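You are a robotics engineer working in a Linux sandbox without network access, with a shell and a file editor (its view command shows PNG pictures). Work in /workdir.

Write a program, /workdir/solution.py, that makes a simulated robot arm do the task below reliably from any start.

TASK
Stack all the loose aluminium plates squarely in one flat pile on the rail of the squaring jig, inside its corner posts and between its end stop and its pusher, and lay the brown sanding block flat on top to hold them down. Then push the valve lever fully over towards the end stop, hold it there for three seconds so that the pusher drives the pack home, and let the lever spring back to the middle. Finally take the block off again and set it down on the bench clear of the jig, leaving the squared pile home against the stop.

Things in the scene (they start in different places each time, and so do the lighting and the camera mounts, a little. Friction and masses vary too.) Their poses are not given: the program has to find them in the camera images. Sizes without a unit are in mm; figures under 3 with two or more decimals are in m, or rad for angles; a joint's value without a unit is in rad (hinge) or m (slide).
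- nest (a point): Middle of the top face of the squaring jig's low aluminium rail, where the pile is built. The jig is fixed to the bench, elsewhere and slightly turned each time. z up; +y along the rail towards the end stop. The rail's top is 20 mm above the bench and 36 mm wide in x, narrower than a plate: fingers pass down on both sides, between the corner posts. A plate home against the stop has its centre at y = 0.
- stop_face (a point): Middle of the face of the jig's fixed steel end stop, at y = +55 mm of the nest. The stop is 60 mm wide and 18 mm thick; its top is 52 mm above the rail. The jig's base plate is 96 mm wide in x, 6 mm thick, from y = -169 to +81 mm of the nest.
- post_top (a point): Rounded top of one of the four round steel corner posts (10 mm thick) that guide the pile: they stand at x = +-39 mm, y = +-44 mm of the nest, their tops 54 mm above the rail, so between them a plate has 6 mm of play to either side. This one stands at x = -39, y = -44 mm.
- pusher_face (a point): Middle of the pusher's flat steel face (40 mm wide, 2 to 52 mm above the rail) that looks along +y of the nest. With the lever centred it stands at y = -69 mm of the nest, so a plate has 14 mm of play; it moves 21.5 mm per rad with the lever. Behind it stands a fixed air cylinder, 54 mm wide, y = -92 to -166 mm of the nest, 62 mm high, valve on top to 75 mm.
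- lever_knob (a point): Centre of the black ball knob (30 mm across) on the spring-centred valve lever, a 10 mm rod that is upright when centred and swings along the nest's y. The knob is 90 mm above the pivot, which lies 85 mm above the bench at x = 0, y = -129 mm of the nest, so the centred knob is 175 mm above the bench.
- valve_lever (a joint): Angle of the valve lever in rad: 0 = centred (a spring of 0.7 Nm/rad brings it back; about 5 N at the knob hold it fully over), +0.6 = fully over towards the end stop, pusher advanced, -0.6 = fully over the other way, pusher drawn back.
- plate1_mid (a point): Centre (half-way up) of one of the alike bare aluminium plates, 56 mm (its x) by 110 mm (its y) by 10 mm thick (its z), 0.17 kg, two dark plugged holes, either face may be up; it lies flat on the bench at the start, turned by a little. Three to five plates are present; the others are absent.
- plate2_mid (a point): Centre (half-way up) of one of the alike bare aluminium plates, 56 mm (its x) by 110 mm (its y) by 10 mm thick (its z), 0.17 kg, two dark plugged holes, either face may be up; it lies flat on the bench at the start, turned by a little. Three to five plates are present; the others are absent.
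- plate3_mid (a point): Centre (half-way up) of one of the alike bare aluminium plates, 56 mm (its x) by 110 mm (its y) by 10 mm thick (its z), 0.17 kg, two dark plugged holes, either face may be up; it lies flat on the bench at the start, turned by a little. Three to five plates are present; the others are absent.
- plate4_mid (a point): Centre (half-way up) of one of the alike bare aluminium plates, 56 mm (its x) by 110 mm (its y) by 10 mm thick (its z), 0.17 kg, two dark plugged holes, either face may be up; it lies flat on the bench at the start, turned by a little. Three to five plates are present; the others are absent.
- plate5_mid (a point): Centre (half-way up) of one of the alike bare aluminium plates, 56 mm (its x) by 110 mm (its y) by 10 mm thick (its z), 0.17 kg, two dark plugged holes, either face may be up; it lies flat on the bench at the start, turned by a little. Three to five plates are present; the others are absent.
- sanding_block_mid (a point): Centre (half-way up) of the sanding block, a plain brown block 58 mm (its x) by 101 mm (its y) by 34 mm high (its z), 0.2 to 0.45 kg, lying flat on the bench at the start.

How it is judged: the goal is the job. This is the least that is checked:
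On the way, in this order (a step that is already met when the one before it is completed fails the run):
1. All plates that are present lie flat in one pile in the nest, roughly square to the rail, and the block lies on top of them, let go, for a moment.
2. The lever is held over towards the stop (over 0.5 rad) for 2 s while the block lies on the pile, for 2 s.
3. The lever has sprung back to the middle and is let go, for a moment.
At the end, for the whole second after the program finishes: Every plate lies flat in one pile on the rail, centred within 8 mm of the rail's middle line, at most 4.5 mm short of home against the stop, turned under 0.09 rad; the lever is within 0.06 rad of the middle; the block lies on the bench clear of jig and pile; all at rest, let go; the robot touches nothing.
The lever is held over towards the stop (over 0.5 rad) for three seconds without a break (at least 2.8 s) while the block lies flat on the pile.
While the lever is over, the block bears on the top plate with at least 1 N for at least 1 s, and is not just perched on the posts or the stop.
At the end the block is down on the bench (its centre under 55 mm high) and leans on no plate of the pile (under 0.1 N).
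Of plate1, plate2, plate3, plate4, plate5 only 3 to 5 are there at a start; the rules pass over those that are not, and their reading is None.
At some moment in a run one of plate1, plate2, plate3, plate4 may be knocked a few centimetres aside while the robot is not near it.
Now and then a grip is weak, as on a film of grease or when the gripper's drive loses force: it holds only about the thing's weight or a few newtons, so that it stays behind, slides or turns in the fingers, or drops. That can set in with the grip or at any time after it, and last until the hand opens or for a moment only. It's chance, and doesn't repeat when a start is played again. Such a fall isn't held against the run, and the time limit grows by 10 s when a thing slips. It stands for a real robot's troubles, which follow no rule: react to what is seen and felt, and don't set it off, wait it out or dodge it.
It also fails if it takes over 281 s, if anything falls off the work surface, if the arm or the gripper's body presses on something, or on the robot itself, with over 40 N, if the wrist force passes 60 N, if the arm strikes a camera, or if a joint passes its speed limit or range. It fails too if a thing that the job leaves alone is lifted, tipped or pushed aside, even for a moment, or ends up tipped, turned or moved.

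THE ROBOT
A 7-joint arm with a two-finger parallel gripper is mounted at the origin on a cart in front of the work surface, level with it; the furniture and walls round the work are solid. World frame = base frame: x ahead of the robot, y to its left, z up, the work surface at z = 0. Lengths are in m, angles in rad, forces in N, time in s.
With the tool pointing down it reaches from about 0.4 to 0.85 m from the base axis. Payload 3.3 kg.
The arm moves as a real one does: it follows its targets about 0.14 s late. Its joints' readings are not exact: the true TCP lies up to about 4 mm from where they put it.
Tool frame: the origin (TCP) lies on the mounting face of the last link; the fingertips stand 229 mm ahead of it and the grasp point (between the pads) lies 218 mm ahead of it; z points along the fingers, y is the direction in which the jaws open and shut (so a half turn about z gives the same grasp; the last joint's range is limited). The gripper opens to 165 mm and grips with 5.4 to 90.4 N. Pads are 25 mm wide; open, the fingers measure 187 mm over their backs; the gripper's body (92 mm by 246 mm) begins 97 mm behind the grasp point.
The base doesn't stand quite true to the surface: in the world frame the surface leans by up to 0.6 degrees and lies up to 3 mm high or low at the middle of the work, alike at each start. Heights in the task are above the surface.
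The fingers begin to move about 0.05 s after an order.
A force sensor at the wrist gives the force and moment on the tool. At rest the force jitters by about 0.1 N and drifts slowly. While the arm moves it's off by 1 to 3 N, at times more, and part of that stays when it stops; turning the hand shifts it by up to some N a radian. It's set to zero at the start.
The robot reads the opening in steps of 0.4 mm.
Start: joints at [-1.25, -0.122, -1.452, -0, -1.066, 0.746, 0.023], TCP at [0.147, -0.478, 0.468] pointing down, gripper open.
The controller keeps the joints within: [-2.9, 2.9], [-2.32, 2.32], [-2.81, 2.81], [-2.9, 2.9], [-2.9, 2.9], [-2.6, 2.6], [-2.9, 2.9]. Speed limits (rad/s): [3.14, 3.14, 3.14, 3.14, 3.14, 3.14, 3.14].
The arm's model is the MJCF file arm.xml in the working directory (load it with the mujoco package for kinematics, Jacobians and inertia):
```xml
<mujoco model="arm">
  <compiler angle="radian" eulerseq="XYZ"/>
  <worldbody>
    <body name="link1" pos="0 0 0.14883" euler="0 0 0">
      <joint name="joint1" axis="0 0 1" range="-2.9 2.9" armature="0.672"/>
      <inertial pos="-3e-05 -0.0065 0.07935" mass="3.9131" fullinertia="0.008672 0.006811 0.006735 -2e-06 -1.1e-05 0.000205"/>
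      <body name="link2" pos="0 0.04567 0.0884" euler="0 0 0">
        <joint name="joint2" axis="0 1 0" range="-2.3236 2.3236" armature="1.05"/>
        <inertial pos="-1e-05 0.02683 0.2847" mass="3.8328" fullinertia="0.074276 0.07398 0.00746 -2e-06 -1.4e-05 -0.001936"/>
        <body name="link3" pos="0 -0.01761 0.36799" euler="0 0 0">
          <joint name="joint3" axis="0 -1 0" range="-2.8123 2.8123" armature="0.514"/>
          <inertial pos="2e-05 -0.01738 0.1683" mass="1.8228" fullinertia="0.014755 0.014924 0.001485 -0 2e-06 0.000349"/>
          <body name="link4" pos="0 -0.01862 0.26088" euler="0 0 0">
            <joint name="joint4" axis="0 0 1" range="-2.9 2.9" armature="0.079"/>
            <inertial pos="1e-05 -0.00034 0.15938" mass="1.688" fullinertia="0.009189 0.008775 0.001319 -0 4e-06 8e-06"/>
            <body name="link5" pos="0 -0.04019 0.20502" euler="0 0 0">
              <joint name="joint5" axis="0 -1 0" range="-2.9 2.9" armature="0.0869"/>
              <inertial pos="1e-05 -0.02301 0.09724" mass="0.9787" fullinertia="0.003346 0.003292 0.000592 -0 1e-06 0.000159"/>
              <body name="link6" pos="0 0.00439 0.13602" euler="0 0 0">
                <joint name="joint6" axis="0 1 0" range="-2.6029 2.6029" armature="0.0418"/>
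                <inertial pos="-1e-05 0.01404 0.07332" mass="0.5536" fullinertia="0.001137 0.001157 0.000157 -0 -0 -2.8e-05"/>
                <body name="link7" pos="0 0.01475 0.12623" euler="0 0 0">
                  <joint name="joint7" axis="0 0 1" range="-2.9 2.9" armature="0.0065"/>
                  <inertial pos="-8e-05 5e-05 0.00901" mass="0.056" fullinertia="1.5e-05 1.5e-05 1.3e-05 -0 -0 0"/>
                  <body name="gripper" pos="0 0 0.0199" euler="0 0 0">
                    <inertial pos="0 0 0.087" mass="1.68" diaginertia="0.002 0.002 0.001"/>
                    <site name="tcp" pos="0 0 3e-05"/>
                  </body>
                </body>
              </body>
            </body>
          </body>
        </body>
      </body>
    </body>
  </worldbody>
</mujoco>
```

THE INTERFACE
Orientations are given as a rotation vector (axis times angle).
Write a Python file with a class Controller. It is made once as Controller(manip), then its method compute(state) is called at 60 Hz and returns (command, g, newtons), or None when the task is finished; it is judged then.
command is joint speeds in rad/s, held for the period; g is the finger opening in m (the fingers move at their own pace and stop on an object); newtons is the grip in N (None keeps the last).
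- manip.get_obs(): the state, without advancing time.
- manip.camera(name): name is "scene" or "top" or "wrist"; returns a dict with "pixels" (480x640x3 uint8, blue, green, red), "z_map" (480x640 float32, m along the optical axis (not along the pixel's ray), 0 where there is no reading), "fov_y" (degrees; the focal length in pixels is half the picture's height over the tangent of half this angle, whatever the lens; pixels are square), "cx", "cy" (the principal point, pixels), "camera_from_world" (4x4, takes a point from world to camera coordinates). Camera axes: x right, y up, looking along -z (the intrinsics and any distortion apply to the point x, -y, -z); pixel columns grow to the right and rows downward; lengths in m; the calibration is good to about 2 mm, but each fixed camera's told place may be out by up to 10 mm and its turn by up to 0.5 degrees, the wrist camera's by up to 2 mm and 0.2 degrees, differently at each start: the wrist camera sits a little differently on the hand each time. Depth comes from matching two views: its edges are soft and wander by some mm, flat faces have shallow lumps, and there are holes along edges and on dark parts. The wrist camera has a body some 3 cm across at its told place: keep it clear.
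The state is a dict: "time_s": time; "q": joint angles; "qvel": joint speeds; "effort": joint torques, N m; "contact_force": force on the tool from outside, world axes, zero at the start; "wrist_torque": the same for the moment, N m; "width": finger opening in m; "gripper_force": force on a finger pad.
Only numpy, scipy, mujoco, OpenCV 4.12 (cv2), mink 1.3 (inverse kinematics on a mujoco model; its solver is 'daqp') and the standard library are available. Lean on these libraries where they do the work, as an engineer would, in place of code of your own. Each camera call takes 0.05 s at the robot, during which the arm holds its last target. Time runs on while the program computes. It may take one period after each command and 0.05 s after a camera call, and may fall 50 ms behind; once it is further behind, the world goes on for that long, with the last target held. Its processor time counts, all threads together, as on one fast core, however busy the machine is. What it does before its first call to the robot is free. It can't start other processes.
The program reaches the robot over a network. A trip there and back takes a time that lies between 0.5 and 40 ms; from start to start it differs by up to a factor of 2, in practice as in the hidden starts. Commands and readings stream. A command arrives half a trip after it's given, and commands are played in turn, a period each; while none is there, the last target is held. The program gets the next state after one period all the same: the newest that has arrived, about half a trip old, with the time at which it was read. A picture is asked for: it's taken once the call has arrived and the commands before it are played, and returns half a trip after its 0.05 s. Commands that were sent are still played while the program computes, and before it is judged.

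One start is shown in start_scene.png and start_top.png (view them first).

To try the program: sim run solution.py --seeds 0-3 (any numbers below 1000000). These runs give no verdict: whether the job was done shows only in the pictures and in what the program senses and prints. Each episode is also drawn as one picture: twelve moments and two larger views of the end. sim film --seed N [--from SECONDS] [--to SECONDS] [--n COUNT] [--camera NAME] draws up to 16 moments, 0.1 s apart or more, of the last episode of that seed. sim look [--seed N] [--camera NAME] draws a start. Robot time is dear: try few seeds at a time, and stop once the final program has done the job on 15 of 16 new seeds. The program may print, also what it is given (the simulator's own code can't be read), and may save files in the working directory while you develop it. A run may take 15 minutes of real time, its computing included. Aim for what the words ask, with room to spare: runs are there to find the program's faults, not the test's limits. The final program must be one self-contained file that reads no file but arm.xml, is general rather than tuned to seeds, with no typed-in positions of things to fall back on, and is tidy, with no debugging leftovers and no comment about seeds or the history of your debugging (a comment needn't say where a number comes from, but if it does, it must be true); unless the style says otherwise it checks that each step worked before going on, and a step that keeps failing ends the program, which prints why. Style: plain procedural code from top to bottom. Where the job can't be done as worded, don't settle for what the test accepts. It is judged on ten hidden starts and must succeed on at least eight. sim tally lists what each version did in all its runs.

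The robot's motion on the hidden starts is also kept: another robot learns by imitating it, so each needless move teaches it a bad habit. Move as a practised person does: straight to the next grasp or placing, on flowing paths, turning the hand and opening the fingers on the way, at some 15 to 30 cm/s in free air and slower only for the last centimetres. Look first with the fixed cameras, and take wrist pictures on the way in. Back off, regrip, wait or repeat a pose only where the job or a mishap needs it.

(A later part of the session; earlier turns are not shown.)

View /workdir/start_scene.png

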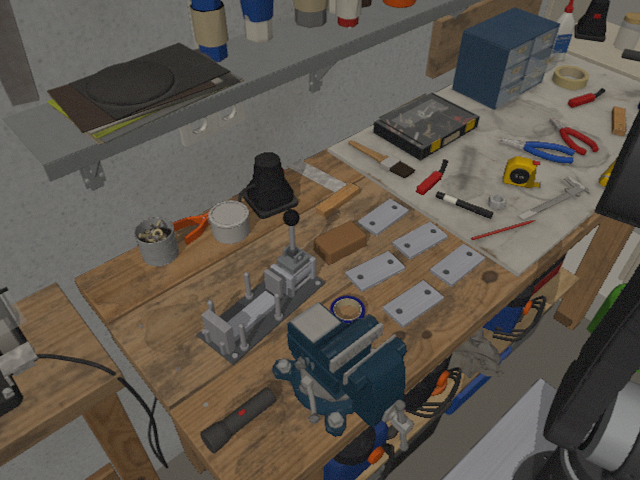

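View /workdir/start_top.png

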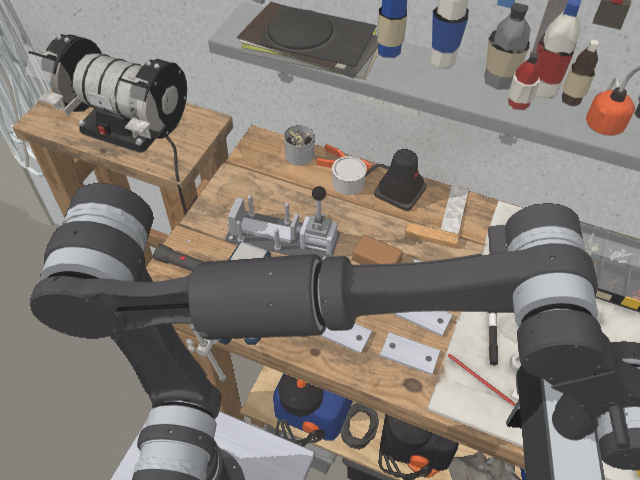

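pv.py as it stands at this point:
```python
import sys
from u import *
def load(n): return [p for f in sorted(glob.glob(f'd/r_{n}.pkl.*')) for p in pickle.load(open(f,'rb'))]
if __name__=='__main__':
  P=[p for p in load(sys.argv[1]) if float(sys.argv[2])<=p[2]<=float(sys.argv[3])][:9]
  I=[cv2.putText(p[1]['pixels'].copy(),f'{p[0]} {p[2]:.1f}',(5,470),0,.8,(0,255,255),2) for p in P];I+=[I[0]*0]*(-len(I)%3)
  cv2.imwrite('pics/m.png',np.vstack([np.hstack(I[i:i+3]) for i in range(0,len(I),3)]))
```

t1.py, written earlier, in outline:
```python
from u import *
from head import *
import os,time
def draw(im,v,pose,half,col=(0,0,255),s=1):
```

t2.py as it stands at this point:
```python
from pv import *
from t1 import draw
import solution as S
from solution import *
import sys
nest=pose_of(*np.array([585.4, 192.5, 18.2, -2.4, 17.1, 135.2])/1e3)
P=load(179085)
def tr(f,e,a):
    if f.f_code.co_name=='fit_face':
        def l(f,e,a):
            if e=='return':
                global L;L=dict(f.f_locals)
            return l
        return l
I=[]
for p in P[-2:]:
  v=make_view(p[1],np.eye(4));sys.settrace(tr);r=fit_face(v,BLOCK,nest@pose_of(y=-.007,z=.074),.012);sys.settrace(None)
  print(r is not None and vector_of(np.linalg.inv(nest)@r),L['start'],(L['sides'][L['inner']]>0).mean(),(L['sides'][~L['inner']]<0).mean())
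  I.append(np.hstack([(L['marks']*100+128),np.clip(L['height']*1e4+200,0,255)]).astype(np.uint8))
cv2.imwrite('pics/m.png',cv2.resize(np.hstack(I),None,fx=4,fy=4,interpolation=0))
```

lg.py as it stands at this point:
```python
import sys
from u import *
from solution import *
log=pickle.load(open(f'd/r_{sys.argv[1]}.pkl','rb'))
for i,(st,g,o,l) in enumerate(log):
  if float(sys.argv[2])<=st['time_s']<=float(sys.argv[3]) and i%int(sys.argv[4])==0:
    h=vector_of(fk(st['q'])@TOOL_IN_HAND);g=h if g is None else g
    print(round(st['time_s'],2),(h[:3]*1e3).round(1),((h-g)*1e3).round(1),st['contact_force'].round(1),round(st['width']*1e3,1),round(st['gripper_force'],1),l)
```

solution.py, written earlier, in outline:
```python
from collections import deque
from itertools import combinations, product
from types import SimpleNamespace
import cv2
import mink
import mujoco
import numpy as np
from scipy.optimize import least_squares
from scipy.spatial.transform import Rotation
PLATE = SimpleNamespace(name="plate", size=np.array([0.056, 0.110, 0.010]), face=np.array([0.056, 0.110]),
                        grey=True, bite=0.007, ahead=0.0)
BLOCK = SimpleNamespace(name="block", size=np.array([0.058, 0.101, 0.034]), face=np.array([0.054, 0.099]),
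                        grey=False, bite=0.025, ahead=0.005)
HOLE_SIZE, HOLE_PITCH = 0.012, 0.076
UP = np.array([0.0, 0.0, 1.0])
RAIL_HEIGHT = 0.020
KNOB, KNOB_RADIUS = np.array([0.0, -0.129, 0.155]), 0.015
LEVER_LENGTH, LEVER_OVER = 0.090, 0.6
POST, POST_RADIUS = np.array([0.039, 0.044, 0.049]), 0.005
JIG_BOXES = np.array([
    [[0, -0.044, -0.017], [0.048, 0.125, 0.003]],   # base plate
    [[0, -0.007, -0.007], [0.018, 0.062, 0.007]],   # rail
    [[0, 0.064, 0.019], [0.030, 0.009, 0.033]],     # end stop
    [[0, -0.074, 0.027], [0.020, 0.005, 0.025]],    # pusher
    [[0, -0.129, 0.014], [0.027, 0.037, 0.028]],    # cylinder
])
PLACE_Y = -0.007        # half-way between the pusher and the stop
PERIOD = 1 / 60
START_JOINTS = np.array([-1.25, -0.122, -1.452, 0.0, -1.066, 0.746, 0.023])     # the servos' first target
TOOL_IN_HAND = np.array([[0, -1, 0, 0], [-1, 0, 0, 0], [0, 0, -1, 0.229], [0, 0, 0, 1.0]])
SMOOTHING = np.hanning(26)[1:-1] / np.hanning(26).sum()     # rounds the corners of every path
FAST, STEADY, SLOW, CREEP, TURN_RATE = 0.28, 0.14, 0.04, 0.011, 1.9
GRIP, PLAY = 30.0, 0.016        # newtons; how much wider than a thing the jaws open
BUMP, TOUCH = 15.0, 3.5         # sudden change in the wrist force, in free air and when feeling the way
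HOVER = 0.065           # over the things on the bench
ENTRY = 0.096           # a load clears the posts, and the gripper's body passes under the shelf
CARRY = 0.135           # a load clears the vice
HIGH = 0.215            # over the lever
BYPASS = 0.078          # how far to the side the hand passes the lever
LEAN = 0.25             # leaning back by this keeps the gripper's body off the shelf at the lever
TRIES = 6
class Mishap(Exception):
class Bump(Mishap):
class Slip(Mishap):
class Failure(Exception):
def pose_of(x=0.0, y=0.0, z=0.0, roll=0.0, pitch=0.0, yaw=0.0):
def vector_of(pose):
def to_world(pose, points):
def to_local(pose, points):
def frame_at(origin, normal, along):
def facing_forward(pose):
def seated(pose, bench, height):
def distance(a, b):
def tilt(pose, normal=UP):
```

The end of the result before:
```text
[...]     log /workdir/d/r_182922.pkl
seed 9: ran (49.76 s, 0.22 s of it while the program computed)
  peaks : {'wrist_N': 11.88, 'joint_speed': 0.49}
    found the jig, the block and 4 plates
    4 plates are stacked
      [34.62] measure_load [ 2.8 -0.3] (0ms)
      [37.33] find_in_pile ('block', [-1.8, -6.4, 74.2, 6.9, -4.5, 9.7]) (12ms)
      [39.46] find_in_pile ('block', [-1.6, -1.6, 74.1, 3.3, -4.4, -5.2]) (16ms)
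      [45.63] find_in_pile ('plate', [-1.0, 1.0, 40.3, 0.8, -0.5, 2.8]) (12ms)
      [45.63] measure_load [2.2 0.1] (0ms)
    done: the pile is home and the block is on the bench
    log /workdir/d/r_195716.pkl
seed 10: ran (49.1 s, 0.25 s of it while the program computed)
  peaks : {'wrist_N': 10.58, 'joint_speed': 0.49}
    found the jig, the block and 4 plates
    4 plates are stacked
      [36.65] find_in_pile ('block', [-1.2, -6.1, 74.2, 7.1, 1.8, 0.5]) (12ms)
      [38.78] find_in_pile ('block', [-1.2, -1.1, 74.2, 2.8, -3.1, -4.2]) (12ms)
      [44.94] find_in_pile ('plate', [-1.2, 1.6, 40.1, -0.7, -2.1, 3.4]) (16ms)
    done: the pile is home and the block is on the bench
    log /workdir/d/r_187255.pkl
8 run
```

```bash
cd /workdir; cat > t2.py <<'E'
from pv import *
from t1 import draw
from solution import *
I=[]
P=load(190203);c=P[2][1];v=make_view(c,levelling(make_view(c,np.eye(4))));im=v.pixels.copy()
for p in find_plates(v):print(vector_of(p));draw(im,v,p,PLATE.size/2)
I.append(im)
for n,t in((197745,31.4),(187125,15.3),(187125,23.7),(187125,27.4),(182922,17.2),(182922,19.3),(182922,20.4),(182922,37.27)):
  p=min(load(n),key=lambda p:abs(p[2]-t));I.append(p[1]['pixels']);print(n,p[2],np.linalg.inv(p[1]['camera_from_world'])[:3,3])
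cv2.imwrite('pics/m.png',np.vstack([np.hstack(I[i:i+3]) for i in range(0,9,3)]))
E
python t2.py; python lg.py 187125 13.4 15.4 4;echo;  python lg.py 216798 13.7 15.1 4; echo; python lg.py 182922 48.4 49.8 4
```

View /workdir/pics/m.png

```text
[0.5824 0.1112 0.033  0.6855 0.6442 0.3463]
[ 0.5219 -0.1131  0.0087 -0.0111  0.0249 -0.1294]
[ 0.4191 -0.1174  0.0099 -0.006  -0.0122 -0.0452]
[ 0.6174 -0.1173  0.0091 -0.0205  0.013  -0.1303]
197745 31.4167 [ 0.6063 -0.0427  0.2845]
187125 15.3167 [0.6073 0.2521 0.2542]
187125 23.7083 [0.6078 0.252  0.2559]
187125 27.3917 [ 0.6048 -0.1828  0.2828]
182922 17.2 [ 0.4222 -0.0482  0.2713]
182922 19.3 [ 0.4064 -0.1513  0.4262]
182922 20.4417 [ 0.522  -0.3043  0.4236]
182922 37.2667 [0.5887 0.1234 0.4255]
13.43 [546.7 136.2 118.9] [-38.9 -34.4  21.1   2.   -2.5   3.3] [ 4.2 -1.1 -4.8] 55.6 30.0 True
13.5 [552.3 141.5 116.1] [-40.  -35.6  21.6   1.7  -1.6   2.6] [ 0.5 -3.4 -1.1] 55.6 30.0 True
13.57 [557.2 146.7 112.7] [-40.  -35.3  22.5   0.    4.    1.2] [-2.1 -3.9  0. ] 55.6 30.0 True
13.63 [565.7 153.2 108.7] [-31.3 -28.7  26.    0.1   3.2  -0.4] [ 0.1 -3.1 -2.4] 55.6 30.0 True
13.7 [574.7 160.2 104.7] [-22.2 -21.7  29.6   0.6   1.2  -1.8] [ 0.5 -3.4 -2.5] 55.6 30.0 True
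13.77 [583.5 167.5 100.7] [-13.3 -14.4  33.1   1.6  -2.5  -2.3] [ 2.  -3.3 -1.7] 55.6 30.0 True
13.83 [589.3 174.   96.4] [-7.3 -7.9 36.4  1.6 -2.9 -1.6] [ 1.4 -3.6 -1. ] 55.6 30.0 True
13.9 [592.6 179.6  91.1] [-3.9 -2.4 38.6  1.8 -1.7  0. ] [ 1.   0.4 -1.1] 55.6 30.0 True
13.97 [594.6 181.6  84.9] [-1.9 -0.4 39.9  1.2 -0.1  0.8] [ 0.8 -3.1 -1.8] 55.6 30.0 True
14.03 [597.  182.9  78.9] [ 0.6  0.9 37.8  2.  -2.8  0.4] [ 1.4 -2.6 -1.4] 55.6 30.0 True
14.1 [597.8 183.2  71.6] [ 1.5  1.2 33.3  2.2 -3.5  0.1] [-0.  -2.1 -1.3] 55.6 30.0 True
14.17 [597.3 182.9  63.5] [ 1.1  1.  28.   1.6 -2.1 -0.2] [-0.4 -2.9 -1.3] 55.6 30.0 True
14.23 [596.8 182.7  55.8] [ 0.6  0.7 23.   1.  -0.8 -0.3] [ 1.3 -2.9 -2. ] 55.6 30.0 True
14.3 [596.4 182.5  49.1] [ 0.2  0.5 17.5  0.5  0.  -0.3] [ 1.  -3.  -2.7] 55.6 30.0 True
14.37 [596.1 182.3  43.8] [-0.1  0.4 12.9  0.3  0.4 -0.3] [ 0.7 -3.6 -2.6] 55.6 30.0 True
14.43 [596.1 182.2  39.8] [-0.1  0.3  9.7  0.2  0.3 -0.4] [ 1.1 -3.5 -2.1] 55.6 30.0 True
14.5 [596.2 182.2  36.9] [ 0.   0.3  7.5  0.2 -0.1 -0.4] [ 0.6 -3.4 -1.8] 55.6 30.0 True
14.57 [596.3 182.2  34.6] [ 0.1  0.2  6.   0.2 -0.3 -0.4] [ 0.7 -3.3 -2. ] 55.6 30.0 True
14.63 [596.3 182.2  32.9] [ 0.1  0.2  5.   0.2 -0.4 -0.4] [ 0.8 -3.1 -0.5] 55.6 30.0 True
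14.7 [596.3 182.2  32.7] [ 0.  -0.   0.  -0.1  0.2 -0. ] [ 0.3 -2.9  3.4] 55.6 30.0 False
14.77 [596.3 182.1  32.5] [-0.  -0.1 -0.2 -0.1  0.2 -0.3] [ 0.6 -3.4 -0.6] 62.7 0.0 False
14.83 [596.2 182.1  32.5] [-0.  -0.1 -2.6 -0.2  0.3 -0.5] [ 0.6 -3.5 -0.1] 69.6 0.0 False
14.97 [596.4 182.2  32.6] [  0.1  -0.  -12.   -0.1  -0.1  -0.6] [ 0.5 -3.2  0.5] 71.8 0.0 False
15.03 [596.5 182.2  32.5] [  0.2   0.  -21.5   0.   -0.3  -0.6] [ 0.3 -3.1  0.1] 71.8 0.0 False
15.1 [596.5 182.2  32.5] [  0.3   0.  -31.1   0.1  -0.6  -0.6] [ 0.4 -3.1 -0.1] 71.8 0.0 False
15.17 [596.3 182.2  32.6] [  0.1  -0.  -40.5   0.   -0.4  -0.6] [ 1.2 -3.  -0.8] 71.8 0.0 False
15.23 [594.6 181.6  35.4] [ -1.7  -0.6 -47.2  -1.3   4.   -0.6] [-0.3 -3.6 -1.5] 71.8 0.0 False
15.3 [593.3 181.2  42. ] [ -3.   -1.  -50.1  -2.5   7.6  -0.6] [-0.2 -4.  -2.2] 71.8 0.0 False

13.7 [585.5 159.2  85.8] [-0.8 -0.3 40.3  0.9 -0.9  1.4] [-3.2 -3.9 -1.7] 55.6 20.3 True
13.77 [587.7 160.2  79.5] [ 1.5  0.8 36.8  1.7 -3.9  0.8] [-1.6 -3.4 -0.1] 55.6 20.3 True
13.83 [587.9 160.3  71.8] [ 1.7  0.9 31.9  1.5 -3.3  0.2] [-2.  -4.5 -0.6] 55.6 20.3 True
13.9 [587.2 160.1  63.8] [ 1.1  0.7 26.6  1.1 -1.7 -0.1] [-3.2 -4.3 -1.5] 55.6 20.3 True
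13.97 [586.7 160.   56.3] [ 0.6  0.5 21.8  0.7 -0.6 -0.2] [-2.9 -4.2 -3.1] 55.6 20.3 True
14.03 [586.3 159.8  49.9] [ 0.2  0.4 16.2  0.5  0.2 -0.4] [-2.7 -4.6 -2.3] 55.6 20.3 True
14.1 [586.1 159.8  45. ] [-0.   0.3 12.   0.4  0.4 -0.4] [-3.5 -4.  -2. ] 55.6 20.3 True
14.17 [586.1 159.7  41.4] [-0.   0.3  9.1  0.4  0.2 -0.5] [-2.7 -3.8 -1.2] 55.6 20.3 True
14.23 [586.1 159.6  38.6] [ 0.1  0.2  7.   0.3 -0.1 -0.5] [-2.9 -4.  -1.8] 55.6 20.3 True
14.3 [586.2 159.6  36.5] [ 0.1  0.2  5.7  0.3 -0.3 -0.5] [-2.9 -3.9 -1.6] 55.6 20.3 True
14.37 [586.2 159.6  34.9] [ 0.2  0.2  4.8  0.2 -0.4 -0.5] [-2.6 -4.2 -1.3] 55.6 20.3 True
14.43 [586.2 159.6  33.8] [ 0.2  0.1  4.5  0.2 -0.5 -0.5] [-2.8 -3.6 -1.8] 55.6 20.3 True
14.5 [586.2 159.6  32.9] [ 0.2  0.1  4.3  0.2 -0.7 -0.5] [-2.7 -4.1 -1.5] 55.6 20.3 True
14.57 [586.2 159.5  32.3] [ 0.3  0.1  4.5  0.2 -0.7 -0.4] [-2.8 -4.   1.5] 55.6 20.3 True
14.63 [586.2 159.5  32.2] [ 0.3  0.1  4.7  0.1 -0.5 -0.4] [-2.8 -3.8  2.5] 55.6 20.3 True
14.7 [586.2 159.5  31.6] [ 0.3  0.1  4.1  0.  -0.5 -0.4] [-2.5 -4.3  2.6] 55.6 20.3 True
14.77 [586.2 159.5  30.7] [ 0.2  0.1  3.2  0.  -0.6 -0.4] [-2.9 -4.   2.3] 55.6 20.3 True
14.83 [586.2 159.5  29.8] [ 0.2  0.1  2.3  0.  -0.7 -0.4] [-2.7 -4.3  2.3] 55.9 20.3 True
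14.9 [586.2 159.5  29. ] [ 0.2  0.   1.5  0.1 -0.7 -0.4] [-3.1 -3.7  2.5] 55.9 20.3 True
14.97 [586.2 159.5  28.4] [ 0.2  0.   0.9  0.1 -0.7 -0.4] [-2.9 -4.   2.2] 55.9 20.3 False
15.03 [586.3 159.5  27.8] [ 0.3  0.1  0.3  0.2 -1.  -0.5] [-2.6 -4.1  0.2] 63.1 0.0 False
15.1 [586.3 159.5  27.4] [ 0.3  0.1 -2.4  0.2 -1.1 -0.5] [-2.6 -3.9 -0. ] 69.9 0.0 False

48.42 [ 607.5 -120.1   24.8] [ 0.6 -0.2 18.7 -0.3 -1.3 -0.6] [4.8 5.  0.4] 74.1 0.0 False
48.49 [ 606.9 -120.9   19.4] [ 0.1 -0.9 13.3 -0.3 -0.4 -1.8] [ 4.9  3.4 -0.1] 74.1 0.0 False
48.56 [ 606.7 -120.7   14.4] [-0.1 -0.8  8.3 -0.1  0.  -1.9] [4.7 4.4 0.1] 74.1 0.0 False
48.62 [ 606.5 -120.5   10.5] [-0.3 -0.5  4.4 -0.   0.4 -1.6] [ 4.6  4.4 -0.6] 74.1 0.0 False
48.69 [ 606.5 -120.4    8.1] [-0.4 -0.4  1.9  0.   0.5 -1.4] [ 4.8  4.  -0.6] 74.1 0.0 False
48.76 [ 606.6 -120.4    6.9] [-0.3 -0.4  0.8 -0.   0.3 -1.3] [ 4.7  4.8 -0.2] 74.1 0.0 False
48.83 [ 606.8 -120.4    6.6] [-0.  -0.4  0.5 -0.1 -0.3 -1.3] [4.4 4.3 0. ] 69.6 0.0 False
48.89 [ 606.7 -120.4    6.7] [-0.1 -0.4  0.5 -0.1 -0.1 -1.6] [3.5 5.2 0.5] 57.8 30.0 False
48.96 [ 606.7 -120.4    6.6] [-0.1 -0.4  0.5 -0.1 -0.  -2.1] [4.1 4.2 0.3] 57.8 30.0 False
49.02 [ 606.7 -120.4    6.6] [-0.3 -0.4 -8.7 -0.1 -0.  -2.1] [4.2 4.  0.2] 57.8 30.0 True
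49.09 [ 606.7 -120.4    6.6] [ -0.4  -0.4 -18.   -0.1  -0.   -2.1] [4.2 4.2 0.3] 57.8 30.0 True
49.16 [ 606.7 -120.4    6.6] [ -0.5  -0.4 -27.2  -0.1   0.   -2.1] [4.2 4.3 0.3] 57.8 30.0 True
49.23 [ 606.7 -120.4    6.6] [ -0.7  -0.4 -36.4  -0.1  -0.   -2.1] [4.3 4.2 0.3] 57.8 30.0 True
49.29 [ 605.8 -120.     7.4] [ -1.7  -0.1 -44.9   0.3   2.2  -2.5] [ 4.7  5.  -4.7] 57.8 30.0 True
49.36 [ 603.5 -119.4   12. ] [ -4.2   0.5 -49.6   1.4   8.4  -2.8] [ 4.4  5.1 -4.2] 57.8 30.0 True
49.42 [ 603.  -119.2   20. ] [  1.1  -5.3 -50.    1.7  10.2  -2.9] [ 4.6  5.9 -3.3] 57.8 20.6 True
49.49 [ 605.3 -119.5   30.1] [ 15.  -17.6 -47.7   0.8   5.3  -4.8] [ 5.4  4.5 -2. ] 57.8 14.6 True
49.56 [ 607.9 -119.8   40.6] [  2.7  -2.4 -19.5  -0.4  -1.2  -0.8] [ 3.9  4.4 -1.2] 46.9 0.0 False
49.62 [ 608.5 -119.2   50.9] [ 3.3 -1.8 -9.2 -1.  -4.8 -3.2] [ 7.   3.3 -0.6] 37.4 0.0 False
49.69 [ 606.  -116.7   60. ] [ 0.8  0.7 -0.  -1.  -4.6 -2.2] [ 5.4  3.5 -0.3] 48.0 0.0 False
49.76 [ 602.1 -113.    67.9] [-3.   4.3  7.8 -0.7 -2.2 -0.6] [5.1 4.4 1.2] 63.5 0.0 False
```

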